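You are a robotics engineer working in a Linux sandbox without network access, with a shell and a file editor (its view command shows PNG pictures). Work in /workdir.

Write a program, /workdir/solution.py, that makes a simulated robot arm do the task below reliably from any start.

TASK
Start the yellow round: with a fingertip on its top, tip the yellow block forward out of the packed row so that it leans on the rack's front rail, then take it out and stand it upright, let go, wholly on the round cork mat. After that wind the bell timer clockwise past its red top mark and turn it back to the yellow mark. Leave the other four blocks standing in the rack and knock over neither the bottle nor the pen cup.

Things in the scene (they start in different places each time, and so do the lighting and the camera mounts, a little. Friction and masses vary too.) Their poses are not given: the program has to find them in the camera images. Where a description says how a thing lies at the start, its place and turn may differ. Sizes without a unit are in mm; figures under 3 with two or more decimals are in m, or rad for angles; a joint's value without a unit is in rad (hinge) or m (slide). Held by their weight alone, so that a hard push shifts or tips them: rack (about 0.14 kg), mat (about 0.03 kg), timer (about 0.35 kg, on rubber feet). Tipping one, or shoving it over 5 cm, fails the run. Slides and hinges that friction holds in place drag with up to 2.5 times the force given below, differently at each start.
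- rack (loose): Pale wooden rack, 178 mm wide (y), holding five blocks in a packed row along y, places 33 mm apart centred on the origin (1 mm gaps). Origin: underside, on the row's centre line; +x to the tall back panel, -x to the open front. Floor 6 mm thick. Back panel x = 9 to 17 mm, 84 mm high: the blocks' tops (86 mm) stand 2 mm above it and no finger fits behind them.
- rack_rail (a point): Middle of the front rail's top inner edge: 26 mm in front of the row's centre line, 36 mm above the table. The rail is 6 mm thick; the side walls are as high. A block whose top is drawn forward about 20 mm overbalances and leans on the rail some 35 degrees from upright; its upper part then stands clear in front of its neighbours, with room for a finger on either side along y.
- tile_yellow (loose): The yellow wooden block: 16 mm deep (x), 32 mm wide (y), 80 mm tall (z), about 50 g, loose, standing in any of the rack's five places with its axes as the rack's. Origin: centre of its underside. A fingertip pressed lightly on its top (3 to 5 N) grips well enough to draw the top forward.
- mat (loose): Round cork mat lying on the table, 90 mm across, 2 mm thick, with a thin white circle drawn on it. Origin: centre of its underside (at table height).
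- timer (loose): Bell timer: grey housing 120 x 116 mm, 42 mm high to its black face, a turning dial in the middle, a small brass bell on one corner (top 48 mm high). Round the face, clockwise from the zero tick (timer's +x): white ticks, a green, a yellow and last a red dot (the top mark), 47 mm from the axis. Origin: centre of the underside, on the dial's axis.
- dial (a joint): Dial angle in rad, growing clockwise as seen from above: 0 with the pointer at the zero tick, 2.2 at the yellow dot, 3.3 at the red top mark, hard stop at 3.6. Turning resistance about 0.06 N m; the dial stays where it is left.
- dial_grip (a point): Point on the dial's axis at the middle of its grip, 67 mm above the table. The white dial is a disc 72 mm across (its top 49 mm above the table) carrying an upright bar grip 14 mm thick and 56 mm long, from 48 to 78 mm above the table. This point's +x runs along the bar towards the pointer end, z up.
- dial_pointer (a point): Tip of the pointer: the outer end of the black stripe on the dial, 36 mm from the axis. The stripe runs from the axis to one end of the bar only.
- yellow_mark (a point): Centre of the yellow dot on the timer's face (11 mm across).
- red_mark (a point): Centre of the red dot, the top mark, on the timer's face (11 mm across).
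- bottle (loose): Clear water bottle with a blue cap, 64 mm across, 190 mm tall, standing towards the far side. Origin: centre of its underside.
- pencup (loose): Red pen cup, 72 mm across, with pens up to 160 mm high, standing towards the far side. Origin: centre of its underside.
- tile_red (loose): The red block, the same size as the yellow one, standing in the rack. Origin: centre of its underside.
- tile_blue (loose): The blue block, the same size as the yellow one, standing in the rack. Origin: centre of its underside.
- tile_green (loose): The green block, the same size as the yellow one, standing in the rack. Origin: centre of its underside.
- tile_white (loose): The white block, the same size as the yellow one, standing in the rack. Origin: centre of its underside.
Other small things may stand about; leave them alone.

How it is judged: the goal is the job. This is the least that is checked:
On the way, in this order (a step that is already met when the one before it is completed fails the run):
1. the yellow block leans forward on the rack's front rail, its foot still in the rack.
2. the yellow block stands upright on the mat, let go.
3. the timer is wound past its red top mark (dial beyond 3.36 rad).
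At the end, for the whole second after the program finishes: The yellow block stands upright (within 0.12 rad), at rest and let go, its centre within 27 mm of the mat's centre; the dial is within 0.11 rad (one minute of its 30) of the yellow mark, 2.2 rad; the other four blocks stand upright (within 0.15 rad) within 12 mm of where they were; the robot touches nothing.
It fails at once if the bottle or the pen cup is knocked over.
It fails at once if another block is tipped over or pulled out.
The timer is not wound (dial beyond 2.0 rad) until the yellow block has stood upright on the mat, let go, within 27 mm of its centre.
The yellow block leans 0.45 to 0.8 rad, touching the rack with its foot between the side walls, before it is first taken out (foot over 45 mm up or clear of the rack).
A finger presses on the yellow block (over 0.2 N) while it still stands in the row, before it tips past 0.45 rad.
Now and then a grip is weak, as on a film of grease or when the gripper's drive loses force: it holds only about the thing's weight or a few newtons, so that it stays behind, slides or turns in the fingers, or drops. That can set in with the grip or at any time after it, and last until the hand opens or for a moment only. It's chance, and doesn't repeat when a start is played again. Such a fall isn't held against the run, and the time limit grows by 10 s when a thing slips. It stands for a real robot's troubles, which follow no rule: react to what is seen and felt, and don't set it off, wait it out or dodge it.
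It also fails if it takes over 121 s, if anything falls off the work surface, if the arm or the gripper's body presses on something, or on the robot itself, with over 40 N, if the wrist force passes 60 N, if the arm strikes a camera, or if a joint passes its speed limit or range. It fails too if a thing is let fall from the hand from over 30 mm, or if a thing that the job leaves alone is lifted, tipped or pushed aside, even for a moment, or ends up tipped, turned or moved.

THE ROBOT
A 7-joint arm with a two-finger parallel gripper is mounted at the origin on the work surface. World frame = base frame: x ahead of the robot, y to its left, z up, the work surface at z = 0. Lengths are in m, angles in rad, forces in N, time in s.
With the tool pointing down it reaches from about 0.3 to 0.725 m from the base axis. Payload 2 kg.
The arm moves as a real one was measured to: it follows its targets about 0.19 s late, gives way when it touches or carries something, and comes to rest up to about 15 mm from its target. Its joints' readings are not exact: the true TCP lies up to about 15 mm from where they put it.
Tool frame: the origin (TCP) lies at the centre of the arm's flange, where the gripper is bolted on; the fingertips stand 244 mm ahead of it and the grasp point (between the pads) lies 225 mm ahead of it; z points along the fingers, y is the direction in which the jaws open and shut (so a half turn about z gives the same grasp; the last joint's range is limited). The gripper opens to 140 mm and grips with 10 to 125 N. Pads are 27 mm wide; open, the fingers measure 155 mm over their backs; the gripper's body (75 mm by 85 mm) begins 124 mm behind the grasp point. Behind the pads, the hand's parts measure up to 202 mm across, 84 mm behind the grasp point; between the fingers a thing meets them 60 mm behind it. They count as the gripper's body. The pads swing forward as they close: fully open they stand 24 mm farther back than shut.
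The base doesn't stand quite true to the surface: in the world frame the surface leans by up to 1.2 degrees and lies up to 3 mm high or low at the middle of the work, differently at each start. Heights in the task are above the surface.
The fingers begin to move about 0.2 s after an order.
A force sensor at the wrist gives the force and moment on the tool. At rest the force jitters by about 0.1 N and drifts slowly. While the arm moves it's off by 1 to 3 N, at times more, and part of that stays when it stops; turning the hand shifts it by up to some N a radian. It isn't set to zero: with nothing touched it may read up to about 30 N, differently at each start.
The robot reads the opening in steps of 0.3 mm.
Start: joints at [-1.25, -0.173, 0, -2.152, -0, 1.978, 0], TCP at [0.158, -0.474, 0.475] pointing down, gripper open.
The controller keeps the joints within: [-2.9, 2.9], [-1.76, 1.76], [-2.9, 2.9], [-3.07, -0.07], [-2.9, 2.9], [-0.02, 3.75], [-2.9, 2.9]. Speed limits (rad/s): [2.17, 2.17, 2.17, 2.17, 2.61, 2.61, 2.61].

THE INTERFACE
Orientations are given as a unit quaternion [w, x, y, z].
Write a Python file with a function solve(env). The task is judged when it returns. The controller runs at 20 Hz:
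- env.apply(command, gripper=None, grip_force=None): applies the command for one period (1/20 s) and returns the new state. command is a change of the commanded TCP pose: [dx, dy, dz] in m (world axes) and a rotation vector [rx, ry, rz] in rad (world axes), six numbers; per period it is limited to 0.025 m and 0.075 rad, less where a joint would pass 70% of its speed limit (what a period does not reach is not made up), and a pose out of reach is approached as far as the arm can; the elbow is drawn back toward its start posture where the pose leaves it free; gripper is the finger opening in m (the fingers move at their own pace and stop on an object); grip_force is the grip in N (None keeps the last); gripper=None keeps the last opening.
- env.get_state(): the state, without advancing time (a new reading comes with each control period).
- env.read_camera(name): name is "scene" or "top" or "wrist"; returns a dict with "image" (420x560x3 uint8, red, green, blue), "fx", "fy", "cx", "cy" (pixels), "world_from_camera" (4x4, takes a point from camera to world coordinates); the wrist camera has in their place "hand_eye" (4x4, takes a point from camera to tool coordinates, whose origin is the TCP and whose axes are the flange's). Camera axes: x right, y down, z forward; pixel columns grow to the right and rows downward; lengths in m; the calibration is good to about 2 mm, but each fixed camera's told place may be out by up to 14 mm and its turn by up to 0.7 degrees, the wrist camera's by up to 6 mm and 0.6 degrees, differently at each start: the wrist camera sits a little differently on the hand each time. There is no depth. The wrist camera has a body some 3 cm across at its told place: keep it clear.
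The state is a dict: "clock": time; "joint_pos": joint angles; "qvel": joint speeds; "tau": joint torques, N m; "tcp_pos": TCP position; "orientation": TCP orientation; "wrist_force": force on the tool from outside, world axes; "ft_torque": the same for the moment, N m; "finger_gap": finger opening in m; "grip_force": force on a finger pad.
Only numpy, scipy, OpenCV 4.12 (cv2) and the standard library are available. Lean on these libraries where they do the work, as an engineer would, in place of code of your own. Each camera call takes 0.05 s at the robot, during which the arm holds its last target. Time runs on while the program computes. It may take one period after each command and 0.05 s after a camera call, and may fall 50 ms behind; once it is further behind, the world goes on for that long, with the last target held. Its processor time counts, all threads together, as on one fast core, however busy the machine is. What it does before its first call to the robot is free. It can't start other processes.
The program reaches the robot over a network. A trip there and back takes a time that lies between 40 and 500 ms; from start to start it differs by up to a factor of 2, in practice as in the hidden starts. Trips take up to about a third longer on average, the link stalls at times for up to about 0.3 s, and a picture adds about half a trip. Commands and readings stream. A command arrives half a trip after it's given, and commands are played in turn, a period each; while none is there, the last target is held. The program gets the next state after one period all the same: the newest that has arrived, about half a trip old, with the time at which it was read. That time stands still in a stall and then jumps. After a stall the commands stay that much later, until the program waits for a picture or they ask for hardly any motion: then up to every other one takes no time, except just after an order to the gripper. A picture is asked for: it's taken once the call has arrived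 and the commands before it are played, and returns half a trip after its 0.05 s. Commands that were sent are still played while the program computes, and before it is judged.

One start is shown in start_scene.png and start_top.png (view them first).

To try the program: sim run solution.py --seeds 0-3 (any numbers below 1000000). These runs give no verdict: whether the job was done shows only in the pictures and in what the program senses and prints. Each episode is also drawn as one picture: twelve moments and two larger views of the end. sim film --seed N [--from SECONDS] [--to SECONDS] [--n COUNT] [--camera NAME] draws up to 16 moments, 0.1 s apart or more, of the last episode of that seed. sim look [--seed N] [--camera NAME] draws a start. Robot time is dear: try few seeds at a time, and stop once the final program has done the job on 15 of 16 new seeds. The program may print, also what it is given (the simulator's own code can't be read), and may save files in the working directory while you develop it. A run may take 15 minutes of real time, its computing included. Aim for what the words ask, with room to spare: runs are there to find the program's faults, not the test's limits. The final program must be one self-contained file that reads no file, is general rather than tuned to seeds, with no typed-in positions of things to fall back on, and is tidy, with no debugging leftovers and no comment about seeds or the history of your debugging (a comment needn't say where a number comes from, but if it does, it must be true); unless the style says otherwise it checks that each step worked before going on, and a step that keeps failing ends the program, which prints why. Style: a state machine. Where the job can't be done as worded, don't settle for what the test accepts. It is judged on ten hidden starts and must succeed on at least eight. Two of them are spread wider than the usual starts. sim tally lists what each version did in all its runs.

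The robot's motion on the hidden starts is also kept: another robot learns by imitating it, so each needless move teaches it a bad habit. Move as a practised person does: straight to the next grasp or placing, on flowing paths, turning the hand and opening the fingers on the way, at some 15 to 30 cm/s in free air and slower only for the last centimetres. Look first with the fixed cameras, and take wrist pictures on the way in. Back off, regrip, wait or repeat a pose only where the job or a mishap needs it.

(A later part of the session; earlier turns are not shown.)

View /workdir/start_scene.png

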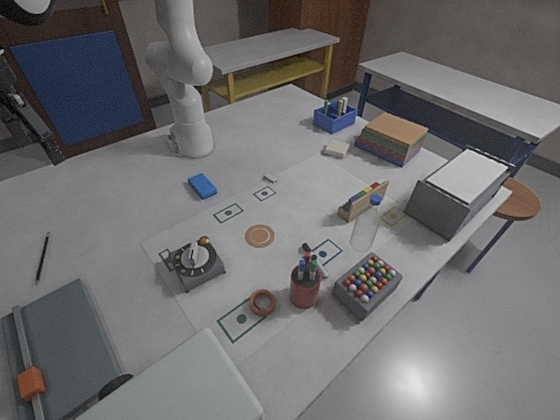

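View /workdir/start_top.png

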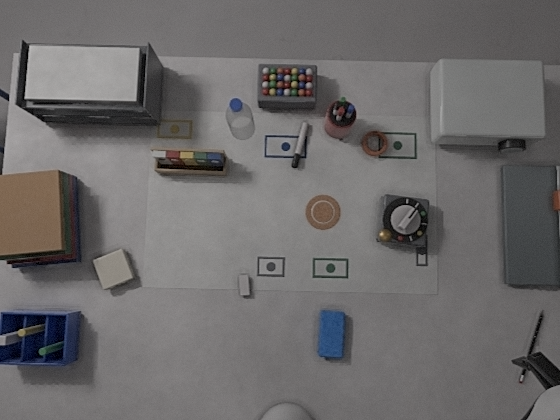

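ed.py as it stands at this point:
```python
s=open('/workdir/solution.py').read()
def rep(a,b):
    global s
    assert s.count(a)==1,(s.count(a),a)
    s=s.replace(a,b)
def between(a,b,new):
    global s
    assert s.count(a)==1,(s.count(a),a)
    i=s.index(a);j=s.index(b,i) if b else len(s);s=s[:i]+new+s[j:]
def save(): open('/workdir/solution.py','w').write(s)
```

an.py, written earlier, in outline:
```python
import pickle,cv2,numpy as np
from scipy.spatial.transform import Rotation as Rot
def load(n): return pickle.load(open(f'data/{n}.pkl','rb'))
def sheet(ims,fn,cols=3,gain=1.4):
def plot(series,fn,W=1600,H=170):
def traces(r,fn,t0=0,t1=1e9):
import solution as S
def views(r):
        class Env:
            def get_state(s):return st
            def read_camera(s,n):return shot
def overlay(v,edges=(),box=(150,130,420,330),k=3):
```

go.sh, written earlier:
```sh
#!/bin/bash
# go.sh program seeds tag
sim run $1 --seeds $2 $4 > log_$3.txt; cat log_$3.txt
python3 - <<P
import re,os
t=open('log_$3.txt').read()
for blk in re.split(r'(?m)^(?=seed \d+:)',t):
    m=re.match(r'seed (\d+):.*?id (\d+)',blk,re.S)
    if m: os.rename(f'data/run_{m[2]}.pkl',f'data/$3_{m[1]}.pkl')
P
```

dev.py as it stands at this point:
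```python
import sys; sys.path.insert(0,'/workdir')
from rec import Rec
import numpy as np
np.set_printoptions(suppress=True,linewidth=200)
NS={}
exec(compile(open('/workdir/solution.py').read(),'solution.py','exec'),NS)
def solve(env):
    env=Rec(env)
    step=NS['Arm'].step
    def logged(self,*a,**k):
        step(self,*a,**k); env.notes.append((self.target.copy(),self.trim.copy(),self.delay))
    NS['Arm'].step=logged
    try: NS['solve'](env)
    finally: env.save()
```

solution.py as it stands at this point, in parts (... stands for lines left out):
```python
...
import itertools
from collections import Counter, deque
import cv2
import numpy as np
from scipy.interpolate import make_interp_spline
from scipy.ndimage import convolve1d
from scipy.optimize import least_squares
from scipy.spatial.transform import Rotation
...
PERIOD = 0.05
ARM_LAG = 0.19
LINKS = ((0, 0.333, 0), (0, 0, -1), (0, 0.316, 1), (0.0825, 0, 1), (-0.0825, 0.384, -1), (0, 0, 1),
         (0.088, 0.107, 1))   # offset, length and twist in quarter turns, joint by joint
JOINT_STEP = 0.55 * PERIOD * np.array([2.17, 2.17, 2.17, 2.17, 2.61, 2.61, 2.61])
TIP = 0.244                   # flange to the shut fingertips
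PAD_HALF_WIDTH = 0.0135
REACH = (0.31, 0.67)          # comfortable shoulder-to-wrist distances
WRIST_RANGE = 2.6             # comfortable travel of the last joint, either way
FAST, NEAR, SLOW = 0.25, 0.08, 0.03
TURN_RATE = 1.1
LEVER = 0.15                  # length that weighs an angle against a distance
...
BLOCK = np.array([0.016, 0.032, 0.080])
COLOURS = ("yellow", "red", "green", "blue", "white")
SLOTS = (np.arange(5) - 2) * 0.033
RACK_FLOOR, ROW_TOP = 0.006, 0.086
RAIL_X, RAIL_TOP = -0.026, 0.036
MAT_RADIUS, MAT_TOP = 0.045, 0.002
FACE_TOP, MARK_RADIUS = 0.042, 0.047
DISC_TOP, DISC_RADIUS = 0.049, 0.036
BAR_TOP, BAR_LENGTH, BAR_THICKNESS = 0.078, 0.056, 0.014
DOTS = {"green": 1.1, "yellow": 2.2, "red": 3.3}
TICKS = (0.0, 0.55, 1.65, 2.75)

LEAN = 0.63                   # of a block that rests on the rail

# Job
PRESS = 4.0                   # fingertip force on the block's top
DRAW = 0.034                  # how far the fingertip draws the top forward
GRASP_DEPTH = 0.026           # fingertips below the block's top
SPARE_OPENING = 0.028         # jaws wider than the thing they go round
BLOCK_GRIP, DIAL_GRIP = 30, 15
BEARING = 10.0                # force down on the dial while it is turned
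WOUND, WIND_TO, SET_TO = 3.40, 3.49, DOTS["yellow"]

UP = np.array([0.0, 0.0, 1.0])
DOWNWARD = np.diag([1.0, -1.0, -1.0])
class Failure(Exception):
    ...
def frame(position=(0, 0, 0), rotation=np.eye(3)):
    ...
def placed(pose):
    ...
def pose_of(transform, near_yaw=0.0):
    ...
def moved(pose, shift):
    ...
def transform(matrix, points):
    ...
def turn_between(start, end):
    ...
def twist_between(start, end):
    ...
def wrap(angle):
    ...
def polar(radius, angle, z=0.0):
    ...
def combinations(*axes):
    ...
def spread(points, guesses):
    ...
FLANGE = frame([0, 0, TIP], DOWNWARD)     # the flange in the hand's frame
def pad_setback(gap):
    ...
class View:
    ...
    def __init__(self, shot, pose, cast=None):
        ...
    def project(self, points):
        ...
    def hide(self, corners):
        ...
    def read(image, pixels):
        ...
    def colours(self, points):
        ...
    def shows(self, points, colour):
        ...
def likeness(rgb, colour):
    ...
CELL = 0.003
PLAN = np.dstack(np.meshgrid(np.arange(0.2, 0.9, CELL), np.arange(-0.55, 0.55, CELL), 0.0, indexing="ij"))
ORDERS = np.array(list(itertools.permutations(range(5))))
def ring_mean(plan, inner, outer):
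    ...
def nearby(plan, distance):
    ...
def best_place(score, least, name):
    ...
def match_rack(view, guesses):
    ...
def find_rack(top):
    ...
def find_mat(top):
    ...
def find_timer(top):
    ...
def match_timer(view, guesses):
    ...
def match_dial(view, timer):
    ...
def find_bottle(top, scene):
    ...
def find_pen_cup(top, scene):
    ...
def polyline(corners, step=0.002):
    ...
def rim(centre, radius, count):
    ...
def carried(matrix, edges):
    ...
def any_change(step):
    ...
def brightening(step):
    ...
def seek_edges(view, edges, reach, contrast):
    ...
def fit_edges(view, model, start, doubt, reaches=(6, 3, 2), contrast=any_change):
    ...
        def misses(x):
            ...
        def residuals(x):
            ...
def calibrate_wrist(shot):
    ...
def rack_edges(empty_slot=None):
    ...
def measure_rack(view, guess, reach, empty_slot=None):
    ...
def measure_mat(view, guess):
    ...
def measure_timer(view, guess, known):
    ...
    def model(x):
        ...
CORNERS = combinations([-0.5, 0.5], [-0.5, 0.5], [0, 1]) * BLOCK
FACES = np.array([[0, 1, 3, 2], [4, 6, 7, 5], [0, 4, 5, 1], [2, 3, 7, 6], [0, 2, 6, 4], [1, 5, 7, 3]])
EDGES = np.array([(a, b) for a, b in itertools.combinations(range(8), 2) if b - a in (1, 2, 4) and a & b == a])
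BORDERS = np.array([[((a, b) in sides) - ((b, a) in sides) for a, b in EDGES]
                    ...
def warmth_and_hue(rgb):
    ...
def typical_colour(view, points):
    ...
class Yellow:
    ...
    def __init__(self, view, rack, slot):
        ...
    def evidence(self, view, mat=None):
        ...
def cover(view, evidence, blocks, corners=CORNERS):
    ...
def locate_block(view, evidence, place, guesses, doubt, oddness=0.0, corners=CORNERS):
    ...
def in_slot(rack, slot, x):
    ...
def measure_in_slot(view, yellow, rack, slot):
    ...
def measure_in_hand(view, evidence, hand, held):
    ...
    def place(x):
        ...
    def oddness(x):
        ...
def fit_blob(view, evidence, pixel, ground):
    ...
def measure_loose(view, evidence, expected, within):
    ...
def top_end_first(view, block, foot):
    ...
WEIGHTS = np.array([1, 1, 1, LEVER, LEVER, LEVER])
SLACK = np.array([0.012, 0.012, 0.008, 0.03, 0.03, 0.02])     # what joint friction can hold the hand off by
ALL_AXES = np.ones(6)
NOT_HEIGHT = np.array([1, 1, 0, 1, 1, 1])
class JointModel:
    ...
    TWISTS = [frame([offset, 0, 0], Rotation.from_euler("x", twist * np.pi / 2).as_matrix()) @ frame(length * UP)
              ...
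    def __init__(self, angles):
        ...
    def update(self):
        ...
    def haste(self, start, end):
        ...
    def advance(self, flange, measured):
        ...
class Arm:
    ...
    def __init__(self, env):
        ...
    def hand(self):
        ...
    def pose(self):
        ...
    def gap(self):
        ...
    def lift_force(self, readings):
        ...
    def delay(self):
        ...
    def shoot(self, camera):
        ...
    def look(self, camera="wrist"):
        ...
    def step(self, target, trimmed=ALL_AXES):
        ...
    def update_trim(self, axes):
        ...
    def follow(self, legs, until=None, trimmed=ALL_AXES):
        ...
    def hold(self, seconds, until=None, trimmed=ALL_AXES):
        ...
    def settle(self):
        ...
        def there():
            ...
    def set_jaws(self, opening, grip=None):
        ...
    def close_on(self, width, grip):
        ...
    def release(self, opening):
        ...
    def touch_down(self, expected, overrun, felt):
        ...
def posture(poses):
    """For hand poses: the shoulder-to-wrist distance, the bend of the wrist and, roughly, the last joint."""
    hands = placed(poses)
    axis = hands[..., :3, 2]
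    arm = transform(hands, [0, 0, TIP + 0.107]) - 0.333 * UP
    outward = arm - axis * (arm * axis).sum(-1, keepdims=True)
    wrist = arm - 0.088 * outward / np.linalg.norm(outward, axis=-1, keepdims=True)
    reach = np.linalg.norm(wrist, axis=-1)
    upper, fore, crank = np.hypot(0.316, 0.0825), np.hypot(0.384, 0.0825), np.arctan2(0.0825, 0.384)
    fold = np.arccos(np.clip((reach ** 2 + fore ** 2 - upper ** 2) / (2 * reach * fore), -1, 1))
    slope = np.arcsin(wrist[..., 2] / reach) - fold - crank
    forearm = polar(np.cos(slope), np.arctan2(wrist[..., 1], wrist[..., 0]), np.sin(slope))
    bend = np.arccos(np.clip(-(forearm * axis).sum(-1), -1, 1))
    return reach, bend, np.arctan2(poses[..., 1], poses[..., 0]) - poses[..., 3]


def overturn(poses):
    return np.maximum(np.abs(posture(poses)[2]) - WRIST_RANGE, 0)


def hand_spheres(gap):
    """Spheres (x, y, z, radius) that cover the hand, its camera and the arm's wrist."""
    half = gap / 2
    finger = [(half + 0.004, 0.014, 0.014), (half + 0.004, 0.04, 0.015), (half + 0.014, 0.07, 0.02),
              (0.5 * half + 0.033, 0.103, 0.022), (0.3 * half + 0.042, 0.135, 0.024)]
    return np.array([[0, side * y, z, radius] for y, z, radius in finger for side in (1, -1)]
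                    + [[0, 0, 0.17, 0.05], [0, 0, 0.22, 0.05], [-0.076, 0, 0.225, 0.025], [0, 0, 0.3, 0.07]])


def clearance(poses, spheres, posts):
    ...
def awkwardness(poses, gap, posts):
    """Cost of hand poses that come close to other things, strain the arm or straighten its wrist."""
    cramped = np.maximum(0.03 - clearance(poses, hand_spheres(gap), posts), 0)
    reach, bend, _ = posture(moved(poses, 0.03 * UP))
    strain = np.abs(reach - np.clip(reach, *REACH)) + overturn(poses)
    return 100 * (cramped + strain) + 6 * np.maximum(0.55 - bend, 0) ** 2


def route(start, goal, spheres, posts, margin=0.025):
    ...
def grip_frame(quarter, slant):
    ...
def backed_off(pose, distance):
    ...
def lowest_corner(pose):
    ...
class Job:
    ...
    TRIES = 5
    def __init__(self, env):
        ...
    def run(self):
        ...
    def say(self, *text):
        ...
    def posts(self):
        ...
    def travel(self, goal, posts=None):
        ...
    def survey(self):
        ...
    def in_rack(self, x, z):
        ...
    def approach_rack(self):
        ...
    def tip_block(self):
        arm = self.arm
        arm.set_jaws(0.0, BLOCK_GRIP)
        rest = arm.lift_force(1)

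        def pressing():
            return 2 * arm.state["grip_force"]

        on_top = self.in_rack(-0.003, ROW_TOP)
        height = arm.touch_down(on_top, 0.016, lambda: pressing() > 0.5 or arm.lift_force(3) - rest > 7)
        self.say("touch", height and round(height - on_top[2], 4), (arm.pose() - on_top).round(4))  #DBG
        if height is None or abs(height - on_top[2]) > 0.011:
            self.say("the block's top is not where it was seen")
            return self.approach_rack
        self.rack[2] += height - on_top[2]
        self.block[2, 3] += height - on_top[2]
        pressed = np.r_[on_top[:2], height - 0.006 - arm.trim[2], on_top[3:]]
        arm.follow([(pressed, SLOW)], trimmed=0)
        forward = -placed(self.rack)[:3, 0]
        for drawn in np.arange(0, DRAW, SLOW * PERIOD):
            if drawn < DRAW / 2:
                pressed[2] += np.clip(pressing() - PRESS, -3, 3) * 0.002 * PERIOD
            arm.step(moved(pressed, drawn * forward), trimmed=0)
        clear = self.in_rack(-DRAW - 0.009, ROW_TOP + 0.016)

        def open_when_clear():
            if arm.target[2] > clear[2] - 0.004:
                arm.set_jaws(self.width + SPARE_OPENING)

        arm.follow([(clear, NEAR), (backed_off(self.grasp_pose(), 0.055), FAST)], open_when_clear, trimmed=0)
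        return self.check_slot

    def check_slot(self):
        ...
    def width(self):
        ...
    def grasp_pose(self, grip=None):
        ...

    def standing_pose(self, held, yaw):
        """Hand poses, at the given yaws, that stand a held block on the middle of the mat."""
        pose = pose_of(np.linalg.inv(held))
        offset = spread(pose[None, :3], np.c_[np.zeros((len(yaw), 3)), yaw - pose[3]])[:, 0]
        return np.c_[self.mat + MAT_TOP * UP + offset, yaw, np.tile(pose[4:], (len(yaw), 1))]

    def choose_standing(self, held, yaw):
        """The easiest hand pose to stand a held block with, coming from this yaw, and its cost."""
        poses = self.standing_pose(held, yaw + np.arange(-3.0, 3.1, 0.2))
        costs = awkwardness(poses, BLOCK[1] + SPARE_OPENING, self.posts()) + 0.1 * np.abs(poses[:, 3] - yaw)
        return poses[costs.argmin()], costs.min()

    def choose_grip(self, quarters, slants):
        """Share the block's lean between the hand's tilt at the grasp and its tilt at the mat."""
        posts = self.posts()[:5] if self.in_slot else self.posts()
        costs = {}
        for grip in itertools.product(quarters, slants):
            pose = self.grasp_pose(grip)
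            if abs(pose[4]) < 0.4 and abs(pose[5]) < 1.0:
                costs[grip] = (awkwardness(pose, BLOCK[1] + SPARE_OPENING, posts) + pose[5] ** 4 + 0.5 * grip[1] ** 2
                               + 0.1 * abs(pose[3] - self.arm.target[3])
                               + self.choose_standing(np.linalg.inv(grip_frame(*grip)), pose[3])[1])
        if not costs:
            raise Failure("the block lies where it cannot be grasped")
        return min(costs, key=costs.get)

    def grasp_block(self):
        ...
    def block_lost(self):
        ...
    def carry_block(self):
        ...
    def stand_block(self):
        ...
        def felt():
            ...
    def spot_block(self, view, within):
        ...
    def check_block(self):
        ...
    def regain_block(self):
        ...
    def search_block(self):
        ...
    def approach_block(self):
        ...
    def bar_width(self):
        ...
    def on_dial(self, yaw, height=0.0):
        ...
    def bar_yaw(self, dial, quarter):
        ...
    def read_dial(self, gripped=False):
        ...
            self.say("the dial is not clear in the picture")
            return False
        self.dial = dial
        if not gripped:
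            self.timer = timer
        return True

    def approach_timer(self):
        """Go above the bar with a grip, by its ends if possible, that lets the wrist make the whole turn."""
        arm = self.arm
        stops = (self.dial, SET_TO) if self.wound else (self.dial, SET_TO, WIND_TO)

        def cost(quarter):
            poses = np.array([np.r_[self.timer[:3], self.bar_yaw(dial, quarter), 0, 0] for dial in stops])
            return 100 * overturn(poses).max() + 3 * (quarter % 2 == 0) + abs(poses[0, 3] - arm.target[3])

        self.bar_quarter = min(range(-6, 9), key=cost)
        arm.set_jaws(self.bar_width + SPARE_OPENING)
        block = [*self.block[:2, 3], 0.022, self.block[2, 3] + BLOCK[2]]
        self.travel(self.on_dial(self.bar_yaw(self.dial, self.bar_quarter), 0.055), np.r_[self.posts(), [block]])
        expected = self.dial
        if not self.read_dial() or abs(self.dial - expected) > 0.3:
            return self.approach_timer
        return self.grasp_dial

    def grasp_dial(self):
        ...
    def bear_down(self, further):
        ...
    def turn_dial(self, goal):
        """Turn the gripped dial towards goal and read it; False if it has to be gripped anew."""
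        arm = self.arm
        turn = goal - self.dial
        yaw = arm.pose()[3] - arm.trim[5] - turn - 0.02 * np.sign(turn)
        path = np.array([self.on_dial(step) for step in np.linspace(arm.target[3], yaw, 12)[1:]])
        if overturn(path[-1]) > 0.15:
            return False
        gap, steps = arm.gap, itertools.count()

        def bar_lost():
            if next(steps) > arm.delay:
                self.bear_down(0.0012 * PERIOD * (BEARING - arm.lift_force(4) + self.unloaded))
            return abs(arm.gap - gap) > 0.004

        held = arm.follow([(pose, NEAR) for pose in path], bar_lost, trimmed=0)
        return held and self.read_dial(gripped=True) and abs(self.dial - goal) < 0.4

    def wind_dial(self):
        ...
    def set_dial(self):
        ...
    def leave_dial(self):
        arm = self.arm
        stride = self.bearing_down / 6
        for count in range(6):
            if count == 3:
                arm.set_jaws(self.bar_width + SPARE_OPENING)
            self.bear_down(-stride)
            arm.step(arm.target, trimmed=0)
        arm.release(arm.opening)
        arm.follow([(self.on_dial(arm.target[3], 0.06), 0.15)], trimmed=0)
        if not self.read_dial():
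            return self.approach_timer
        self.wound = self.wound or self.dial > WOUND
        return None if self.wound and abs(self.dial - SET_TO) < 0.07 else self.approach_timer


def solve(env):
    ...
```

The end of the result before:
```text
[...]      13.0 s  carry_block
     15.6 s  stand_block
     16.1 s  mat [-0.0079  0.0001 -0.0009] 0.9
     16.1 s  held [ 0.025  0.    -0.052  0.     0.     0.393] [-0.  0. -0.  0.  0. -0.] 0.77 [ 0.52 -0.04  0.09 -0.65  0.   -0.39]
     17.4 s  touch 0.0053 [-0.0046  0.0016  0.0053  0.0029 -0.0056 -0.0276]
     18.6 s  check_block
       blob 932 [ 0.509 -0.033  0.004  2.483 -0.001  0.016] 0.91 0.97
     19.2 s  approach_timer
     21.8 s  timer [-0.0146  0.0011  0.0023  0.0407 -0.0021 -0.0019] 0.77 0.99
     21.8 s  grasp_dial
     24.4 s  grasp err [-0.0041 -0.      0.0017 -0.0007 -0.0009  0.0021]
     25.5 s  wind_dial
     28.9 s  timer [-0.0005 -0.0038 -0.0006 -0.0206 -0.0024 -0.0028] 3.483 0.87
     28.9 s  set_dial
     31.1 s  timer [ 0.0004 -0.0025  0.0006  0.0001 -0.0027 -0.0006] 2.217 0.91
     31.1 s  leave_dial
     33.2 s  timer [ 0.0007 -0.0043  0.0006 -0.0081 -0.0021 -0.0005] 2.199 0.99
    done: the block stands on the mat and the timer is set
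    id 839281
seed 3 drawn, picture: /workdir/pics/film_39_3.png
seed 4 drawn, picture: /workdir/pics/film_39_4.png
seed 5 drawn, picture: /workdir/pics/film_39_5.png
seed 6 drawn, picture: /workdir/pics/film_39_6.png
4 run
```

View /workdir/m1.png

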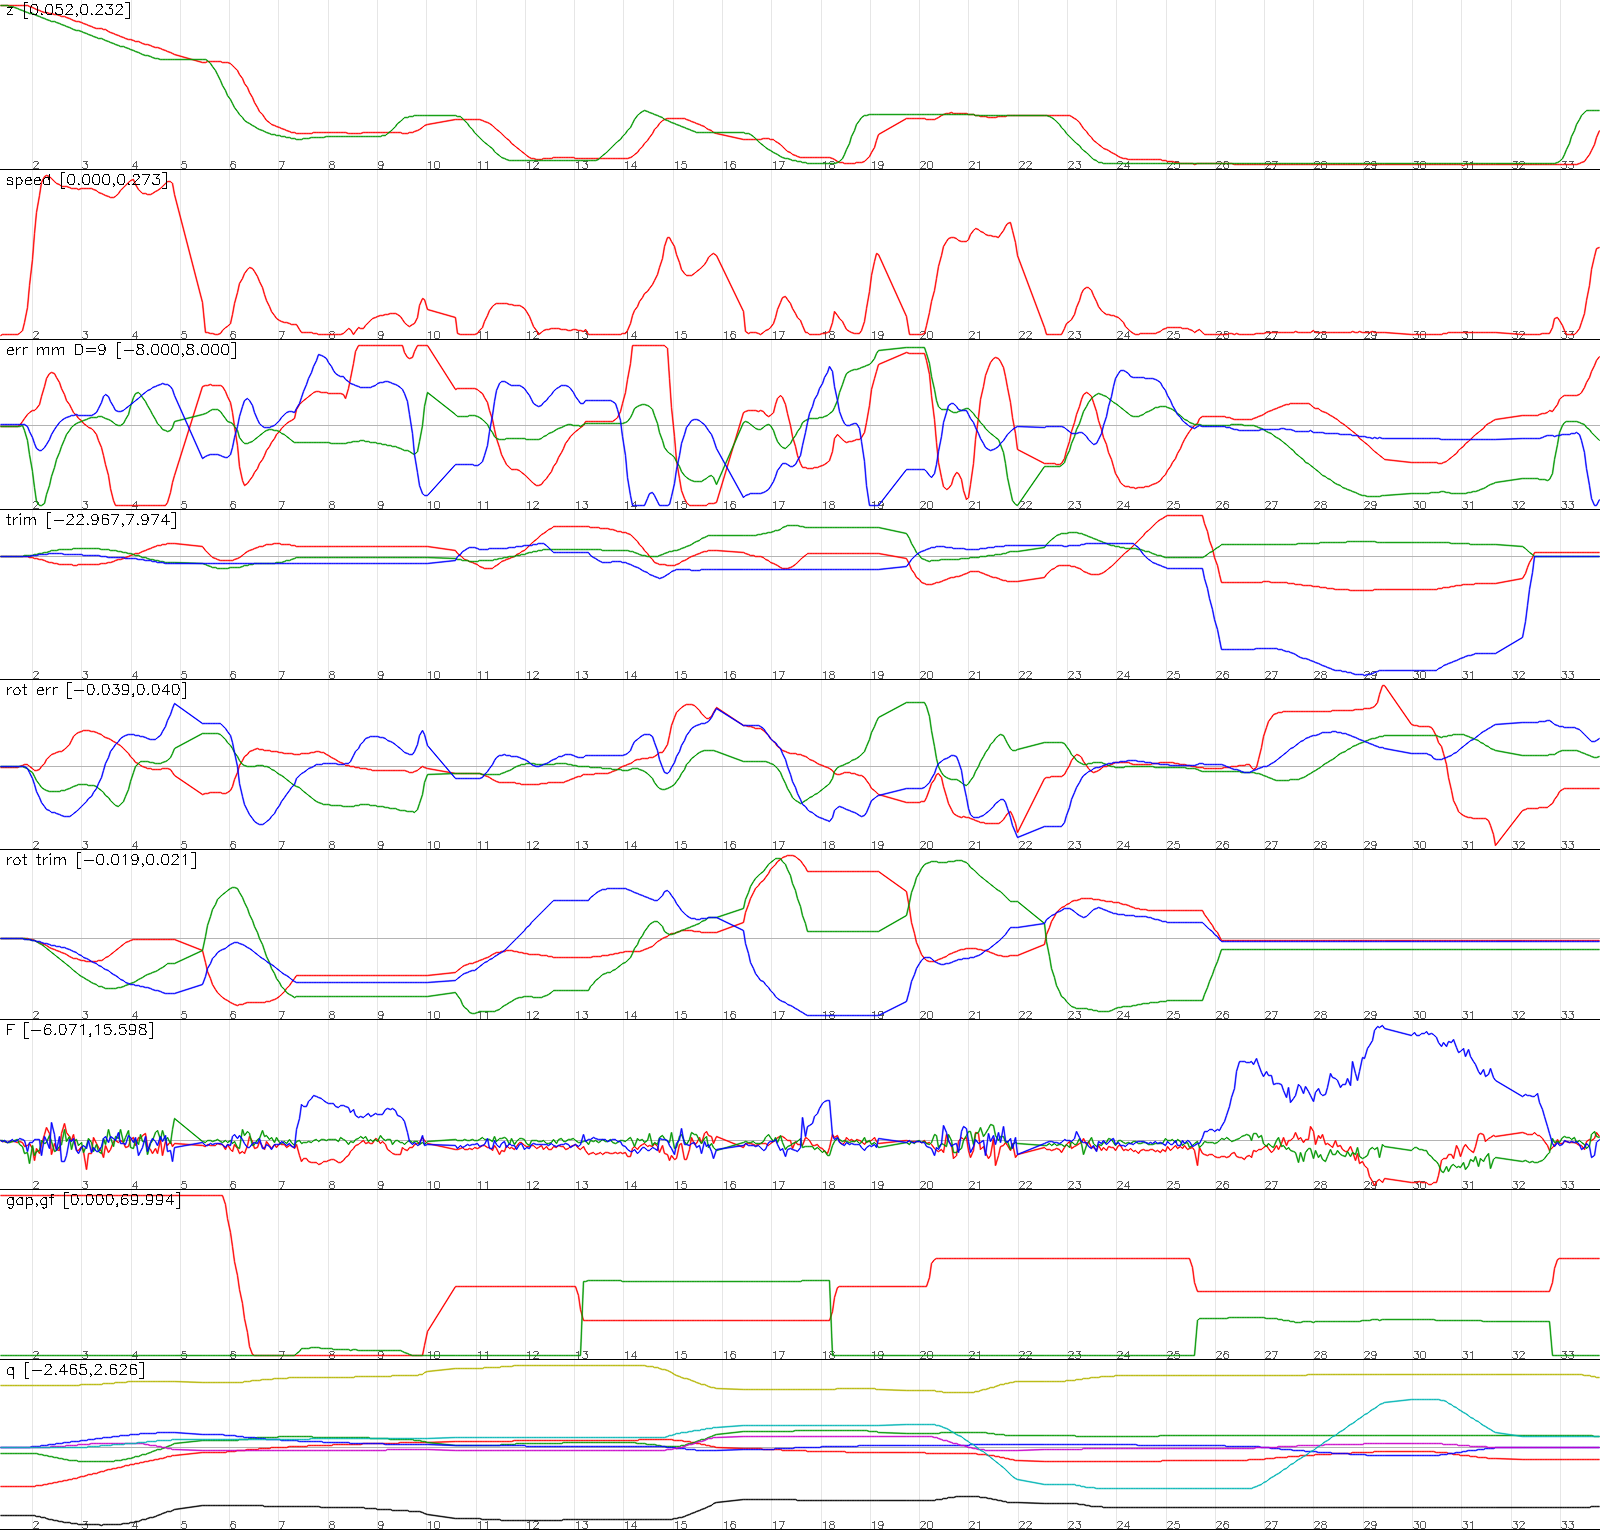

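```bash
cd /workdir; sim film --seed 4 --from 6.5 --to 14.5 --n 16 --camera scene; sim film --seed 4 --from 0 --to 34 --n 2 --camera top
```

View /workdir/pics/film_39_5.png

```text
picture: /workdir/pics/part_0_4.png
picture: /workdir/pics/part_1_4.png
```

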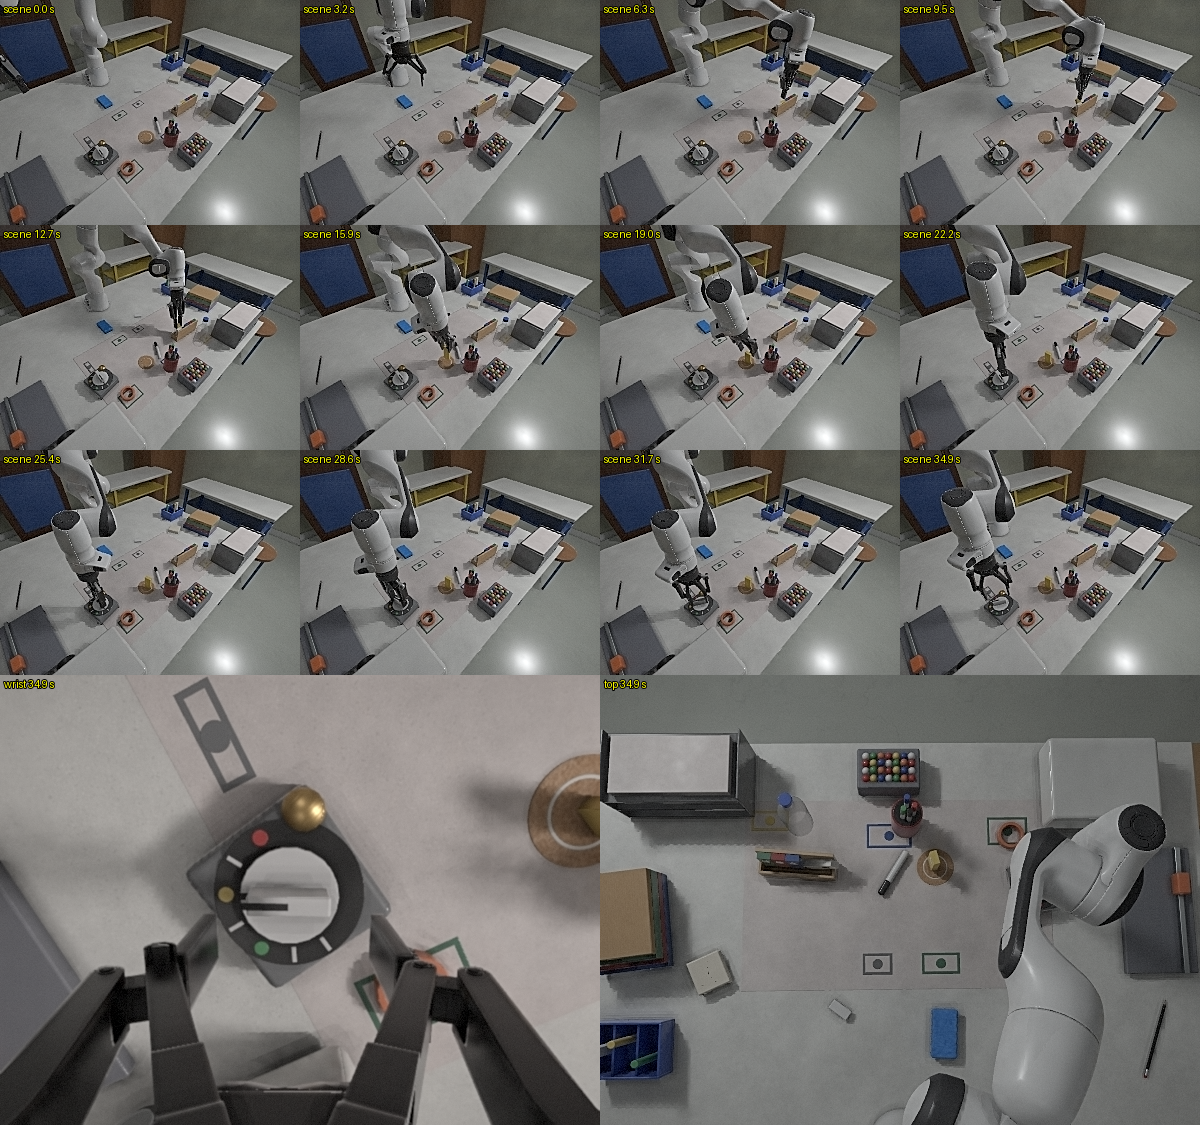

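```bash
cd /workdir; python3 - <<'E'
from ed import *
rep("DRAW = 0.034 ","DRAW = 0.029 ")
rep("self.in_rack(-0.003, ROW_TOP)","self.in_rack(-0.006, ROW_TOP)")
between("        forward = -placed(self.rack)[:3, 0]","        def open_when_clear",'''        forward, start = -placed(self.rack)[:3, 0], arm.pose()[:3]
        for asked in np.arange(0, DRAW + 0.02, SLOW * PERIOD):
            drawn = (arm.pose()[:3] - start) @ forward
            if asked > DRAW and drawn + SLOW * PERIOD * arm.delay > DRAW:
                break
            if asked < DRAW / 2:
                pressed[2] += np.clip(pressing() - PRESS, -3, 3) * 0.002 * PERIOD
            arm.step(moved(pressed, asked * forward), trimmed=0)
        clear = moved(on_top, (asked + 0.004) * forward + 0.018 * UP)

''')
between("    def choose_standing","    def choose_grip",'''    def choose_standing(self, held, yaw):
        """The easiest hand pose to stand a held block with, on the way from this yaw to the dial's, and its cost."""
        poses = self.standing_pose(held, yaw + np.arange(-3.0, 3.1, 0.2))
        onward = self.bar_yaw(self.dial, self.choose_bar_grip())
        turning = np.abs(poses[:, 3] - yaw) + 0.8 * np.abs(poses[:, 3] - onward)
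        costs = awkwardness(poses, BLOCK[1] + SPARE_OPENING, self.posts()) + 0.12 * turning
        return poses[costs.argmin()], costs.min()

''')
between("    def approach_timer","        arm.set_jaws(self.bar_width + SPARE_OPENING)\n        block",'''    def choose_bar_grip(self):
        """Quarter turns between hand and bar that let the wrist make the whole turn; by the bar's ends if possible."""
        stops = np.array([self.dial, SET_TO] if self.wound else [self.dial, SET_TO, WIND_TO])
        quarters = np.arange(-6, 9)
        yaws = self.bar_yaw(stops, quarters[:, None])
        excess = overturn(self.timer, yaws).max(1)
        return quarters[np.argmin(100 * excess + 3 * (quarters % 2 == 0) + np.abs(yaws[:, 0] - self.arm.target[3]))]

    def approach_timer(self):
        arm = self.arm
        self.bar_quarter = self.choose_bar_grip()
''')
between("def overturn","def hand_spheres",'''def overturn(place, yaw):
    """Roughly how far the last joint would pass its comfortable range."""
    return np.maximum(np.abs(np.arctan2(place[..., 1], place[..., 0]) - yaw) - WRIST_RANGE, 0)


''')
rep("    return reach, bend, np.arctan2(poses[..., 1], poses[..., 0]) - poses[..., 3]\n","    return reach, bend\n")
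rep("the shoulder-to-wrist distance, the bend of the wrist and, roughly, the last joint.","the shoulder-to-wrist distance and the angle between forearm and hand.")
rep("reach, bend, _ = posture","reach, bend = posture")
rep("+ overturn(poses)\n","+ overturn(poses, poses[..., 3])\n")
rep("overturn(path[-1]) > 0.15","overturn(self.timer, yaw) > 0.15")
save()
d=open('dev.py').read()
d=d.replace("    try: NS['solve'](env)\n","    try:\n        NS['solve'](env); env.read_camera('top')\n")
open('dev.py','w').write(d)
E
cat > end.py <<'E'
import sys,glob
from an import *
ims=[]
for f in sorted(glob.glob(f'data/{sys.argv[1]}_*.pkl'),key=lambda f:int(f.split('_')[-1][:-4])):
    r=pickle.load(open(f,'rb'));a,b=r['pics'][0][1],r['pics'][-1][1]
    if r['pics'][-1][0]!='top': print(f,'no end');continue
    va=S.View(a,a['world_from_camera']);vb=S.View(b,b['world_from_camera']);rack,slot=S.find_rack(va)
    out=[]
    for k in range(5):
        if k==slot: continue
        g=S.combinations(np.arange(-.012,.0121,.001),S.SLOTS[k]+np.arange(-.016,.0161,.001),[.086]);P=S.transform(S.placed(rack),g)
        sh=S.combinations(np.arange(-.015,.0151,.001),np.arange(-.015,.0151,.001),[0])
        e=((vb.colours(P+sh[:,None])-va.colours(P))**2).sum((1,2));out.append((sh[e.argmin()][:2]*1e3).round().astype(int).tolist())
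    print(f,out)
    im=np.hstack([a['image'][80:320,110:470,::-1],b['image'][80:320,110:470,::-1]]).copy();cv2.putText(im,f[5:-4],(5,230),0,.6,(0,255,255),2);ims.append(im)
sheet(ims,'m0.png',2,1.4)
E
./go.sh dev.py 7-12 e | grep -v "s  [a-z_]*$"; python3 end.py e
```

View /workdir/m0.png

```text
seed 7: ran (35.93 s, 0.57 s of it while the program computed)
  peaks (forces smoothed over 0.04 s; joint_speed as a share of its limit): {'wrist_N': 15.92, 'joint_speed': 0.44}
  printed:
      5.8 s  rack [ 0.6202  0.2703  0.0055 -0.1191  0.0021  0.0179] [ 0.0209 -0.0045  0.0055 -0.0191  0.0021  0.0179] 4 4 6.12 0.78
      7.5 s  touch 0.0046 [ 0.0016  0.      0.0046  0.     -0.0085 -0.0057]
     10.8 s  lean [-0.0059  0.0032  0.0032 -0.0081  0.0028  0.0103] 0.8 [ 0.0005  0.0654  0.0109 -0.001  -0.      0.6259] 0.85 [0.   0.25]
     12.7 s  grasp err [-0.0041 -0.001   0.004   0.0021  0.0029  0.002 ]
     17.2 s  mat [-0.0103 -0.0006 -0.0058] 0.94
     17.2 s  held [ 0.015  0.    -0.056  0.     0.     0.243] [-0.003  0.001  0.     0.001  0.     0.018] 0.8 [ 0.57 -0.1   0.1  -0.13  0.   -0.24]
     18.8 s  touch 0.001 [-0.001   0.0034  0.001   0.004   0.0156 -0.014 ]
       blob 872 [ 0.556 -0.088  0.002  2.997 -0.001 -0.006] 0.87 0.97
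     22.4 s  timer [-0.0184 -0.0036 -0.0064 -0.0614  0.0023 -0.0003] 0.228 0.99
     25.2 s  grasp err [-0.0007  0.0018  0.0017  0.0036  0.0016  0.0056]
     30.1 s  timer [-0.0028 -0.0021 -0.0012 -0.0207  0.0013  0.0013] 3.442 0.86
     32.2 s  timer [-0.0007 -0.0007  0.0003  0.0069 -0.0013  0.0019] 2.236 0.91
     34.1 s  timer [-0.0001 -0.0019  0.0005 -0.001  -0.0007  0.0015] 2.227 0.98
    done: the block stands on the mat and the timer is set
    id 663330
seed 8: ran (36.78 s, 0.72 s of it while the program computed)
  peaks (forces smoothed over 0.04 s; joint_speed as a share of its limit): {'wrist_N': 15.31, 'joint_speed': 0.55}
  printed:
      4.9 s  rack [ 0.4652  0.2233  0.001   0.1119 -0.0025  0.001 ] [ 0.0096 -0.0001  0.001  -0.0081 -0.0025  0.001 ] 0 0 5.97 0.81
      7.0 s  touch 0.0012 [ 0.0008  0.0005  0.0012 -0.0001 -0.0002 -0.0016]
     10.3 s  lean [-0.0042  0.0034  0.0026  0.0055 -0.0003  0.0067] 0.84 [ 0.0001 -0.0661  0.0104  0.0026  0.0003  0.6092] 0.91 [0.   0.45]
     12.3 s  grasp err [-0.0039 -0.0013  0.0019 -0.      0.0004  0.0008]
     16.7 s  mat [-0.005  -0.0014 -0.0013] 0.86
     16.7 s  held [ 0.029  0.    -0.05   0.     0.     0.447] [ 0.003  0.    -0.001  0.     0.     0.048] 0.67 [ 0.62  0.03  0.09 -1.88  0.   -0.45]
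     18.4 s  touch 0.0008 [ 0.0022  0.0008  0.0008 -0.0033 -0.0018 -0.0046]
       blob 1202 [ 0.618  0.025  0.001  1.246 -0.002 -0.011] 0.89 0.96
     24.0 s  timer [-0.0054  0.001   0.0031 -0.0072 -0.0033 -0.0021] 0.103 0.99
     25.6 s  grasp err [-0.      0.0004  0.0049 -0.0018  0.0003  0.004 ]
     30.7 s  timer [-0.0023 -0.0029 -0.0007 -0.0191 -0.0031 -0.0005] 3.517 0.85
     33.0 s  timer [-0.0007 -0.0024  0.0003  0.0059 -0.0038  0.0016] 2.217 0.92
     34.9 s  timer [-0.0008 -0.004   0.0006 -0.006  -0.0032  0.0024] 2.196 0.99
    done: the block stands on the mat and the timer is set
    id 196382
seed 9: ran (34.98 s, 0.74 s of it while the program computed)
  peaks (forces smoothed over 0.04 s; joint_speed as a share of its limit): {'wrist_N': 13.86, 'joint_speed': 0.54}
  printed:
      5.5 s  rack [ 0.6852  0.2032 -0.001   0.1134 -0.0061  0.0075] [ 0.0055 -0.0146 -0.001  -0.0066 -0.0061  0.0075] 3 3 5.73 0.67
      7.6 s  touch -0.0 [-0.0005 -0.0006 -0.      0.0006 -0.0027 -0.0048]
     10.9 s  lean [-0.0101  0.0052  0.0049 -0.0037 -0.0045 -0.0002] 0.75 [ 0.0001  0.033   0.0101 -0.0005 -0.0006  0.6018] 0.93 [0.   0.35]
     12.8 s  grasp err [-0.0032 -0.0015  0.0037 -0.0014 -0.0006  0.0021]
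     17.3 s  mat [-0.0124  0.0068  0.0051] 0.96
     17.3 s  held [ 0.021  0.    -0.053  0.     0.     0.344] [-0.  0.  0.  0.  0.  0.] 0.7 [ 0.58 -0.    0.09  2.31  0.   -0.34]
     19.0 s  touch 0.0027 [-0.0044  0.0005  0.0027  0.0041 -0.0019 -0.0047]
       blob 920 [0.559 0.004 0.008 2.307 0.    0.   ] 0.94 0.97
     22.9 s  timer [-0.0157  0.0012  0.0057  0.0293 -0.0043 -0.0024] 0.611 0.95
     24.6 s  grasp err [-0.0011  0.0007  0.0024 -0.0079  0.0131 -0.0018]
     29.1 s  timer [-0.0006 -0.0031 -0.0008  0.002  -0.0027 -0.0014] 3.52 0.83
     31.3 s  timer [ 0.0002 -0.0023  0.0003  0.0257 -0.0034 -0.0008] 2.199 0.9
     33.2 s  timer [ 0.0001 -0.0039  0.0004  0.0126 -0.0026 -0.0011] 2.19 0.97
    done: the block stands on the mat and the timer is set
    id 751071
seed 10: ran (35.39 s, 0.62 s of it while the program computed)
  peaks (forces smoothed over 0.04 s; joint_speed as a share of its limit): {'wrist_N': 16.92, 'joint_speed': 0.55}
  printed:
      5.2 s  rack [ 0.6089  0.1317  0.0036 -0.1507 -0.0021 -0.0017] [ 0.0132 -0.0114  0.0036 -0.0107 -0.0021 -0.0017] 2 2 6.39 0.85
      7.3 s  touch 0.0007 [ 0.0027 -0.0017  0.0007 -0.0027 -0.0125  0.0005]
     10.6 s  lean [-0.0059  0.0043  0.0039  0.0064 -0.0051  0.0103] 0.79 [ 0.0032 -0.0011  0.0106 -0.0035 -0.0006  0.6411] 0.9 [0.  0.4]
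     12.6 s  grasp err [-0.0042 -0.0009  0.0035 -0.0006  0.0007  0.0043]
     16.1 s  mat [-0.0028  0.001  -0.0021] 0.95
     16.1 s  held [ 0.024  0.    -0.051  0.     0.     0.394] [-0.002 -0.    -0.001  0.    -0.    -0.017] 0.8 [ 0.5  -0.02  0.09 -0.15  0.   -0.39]
     17.6 s  touch 0.0024 [-0.0034  0.0007  0.0024 -0.001   0.0001 -0.0222]
       blob 924 [ 0.495 -0.013  0.008 -0.178  0.001 -0.006] 0.85 0.97
     21.9 s  timer [-0.0048  0.0008 -0.0018  0.0123 -0.0019 -0.002 ] 0.486 0.99
     24.5 s  grasp err [ 0.0024 -0.0003 -0.0024 -0.0014 -0.0006  0.0049]
     29.3 s  timer [-0.0016 -0.0048  0.0002 -0.0152 -0.002  -0.0032] 3.475 0.84
     31.5 s  timer [-0.0003 -0.004   0.0011  0.0067 -0.0035 -0.0012] 2.223 0.86
     33.5 s  timer [-0.0008 -0.0057  0.0015 -0.0003 -0.0022 -0.0016] 2.202 0.97
    done: the block stands on the mat and the timer is set
    id 498713
seed 11: ran (34.64 s, 0.64 s of it while the program computed)
  peaks (forces smoothed over 0.04 s; joint_speed as a share of its limit): {'wrist_N': 16.37, 'joint_speed': 0.44}
  printed:
      4.3 s  rack [ 0.473   0.1001 -0.005  -0.1828 -0.0026  0.0004] [ 0.027  -0.0049 -0.005  -0.0028 -0.0026  0.0004] 1 1 5.9 0.84
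      6.3 s  touch 0.0032 [ 0.0031  0.0016  0.0032  0.      0.0019 -0.006 ]
      9.3 s  lean [-0.0026  0.0032  0.0001 -0.0013  0.0003  0.0077] 0.77 [ 0.001  -0.0341  0.0108  0.0007  0.0001  0.631 ] 0.89 [0.  0.5]
     11.2 s  grasp err [-0.0037 -0.0006  0.0016  0.0002  0.0003  0.0004]
     15.4 s  mat [-0.0017 -0.007   0.0054] 0.97
     15.4 s  held [ 0.032  0.    -0.048  0.     0.     0.498] [0.001 0.    0.002 0.    0.    0.019] 0.71 [ 0.57 -0.08  0.08  0.22  0.   -0.5 ]
     17.0 s  touch -0.0003 [-0.0025  0.0004 -0.0003  0.002   0.0041 -0.0141]
       blob 1123 [ 0.57  -0.089  0.001 -2.863  0.005  0.004] 0.8 0.97
     21.1 s  timer [-0.0101 -0.0013  0.0067  0.0245 -0.0017  0.0009] 0.73 0.99
     23.6 s  grasp err [0.0007 0.0019 0.0013 0.0013 0.0012 0.0089]
     27.9 s  timer [-0.0027 -0.0033 -0.     -0.034  -0.0032  0.0004] 3.458 0.88
     30.1 s  timer [-0.0007  0.0011  0.0006  0.0278 -0.0041  0.0035] 2.288 0.86
     31.0 s  timer [-0.0007  0.0013  0.0004  0.0237 -0.0038  0.0037] 2.195 0.86
     32.9 s  timer [-0.0007 -0.0001  0.0009  0.0213 -0.0033  0.0035] 2.197 0.97
    done: the block stands on the mat and the timer is set
    id 692777
seed 12: ran (36.07 s, 0.68 s of it while the program computed)
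  peaks (forces smoothed over 0.04 s; joint_speed as a share of its limit): {'wrist_N': 16.3, 'joint_speed': 0.53}
  printed:
      5.5 s  rack [ 0.6623  0.2459 -0.0006 -0.1376 -0.0031  0.0174] [ 0.0183 -0.0181 -0.0006  0.0124 -0.0031  0.0174] 0 0 5.84 0.8
      7.4 s  touch 0.0039 [ 0.0004 -0.0026  0.0039  0.0021 -0.0163 -0.0047]
     10.6 s  lean [-0.0107  0.0034  0.0036 -0.0042 -0.0052 -0.0064] 0.7 [ 0.0034 -0.0639  0.0107 -0.0042 -0.0008  0.6461] 0.93 [0.  0.4]
     12.8 s  grasp err [-0.0034 -0.0009  0.0042  0.0002  0.0007  0.0055]
     16.4 s  mat [-0.0117 -0.0002  0.0002] 0.9
     16.4 s  held [ 0.024  0.    -0.05   0.     0.     0.393] [ 0. -0.  0.  0.  0.  0.] 0.77 [ 0.48 -0.07  0.09 -0.15  0.   -0.39]
     17.9 s  touch 0.0044 [-0.0047  0.0021  0.0044 -0.0046  0.0046 -0.0271]
       blob 932 [ 0.464 -0.059  0.005 -0.156 -0.002  0.016] 0.76 1.01
     22.1 s  timer [-0.0101  0.0046  0.0068  0.0193 -0.003   0.0019] 0.135 0.95
     23.7 s  grasp err [ 0.0013 -0.0001  0.0022  0.0004  0.0047  0.0006]
     28.8 s  timer [-0.0012 -0.0047  0.001  -0.034  -0.0022 -0.0005] 3.482 0.81
     31.1 s  timer [ 0.0002 -0.0039  0.0017 -0.0102 -0.0047  0.0037] 2.266 0.8
     32.1 s  timer [ 0.0002 -0.0038  0.0017 -0.0136 -0.0049  0.0037] 2.193 0.8
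     34.2 s  timer [-0.0001 -0.0054  0.0024 -0.0141 -0.0041  0.0041] 2.194 0.93
    done: the block stands on the mat and the timer is set
    id 386638
seed 7 drawn, picture: /workdir/pics/film_45_7.png
seed 8 drawn, picture: /workdir/pics/film_45_8.png
seed 9 drawn, picture: /workdir/pics/film_45_9.png
seed 10 drawn, picture: /workdir/pics/film_45_10.png
seed 11 drawn, picture: /workdir/pics/film_45_11.png
seed 12 drawn, picture: /workdir/pics/film_45_12.png
6 run
data/e_7.pkl [[5, -15], [4, -15], [4, -15], [15, 15]]
data/e_8.pkl [[1, 0], [0, 0], [0, 0], [0, 0]]
data/e_9.pkl [[1, 0], [1, 0], [2, -1], [2, 1]]
data/e_10.pkl [[0, -1], [0, -2], [0, 0], [0, 0]]
data/e_11.pkl [[2, 7], [0, 0], [0, 0], [0, 0]]
data/e_12.pkl [[0, 4], [0, 2], [0, 2], [0, 2]]
```

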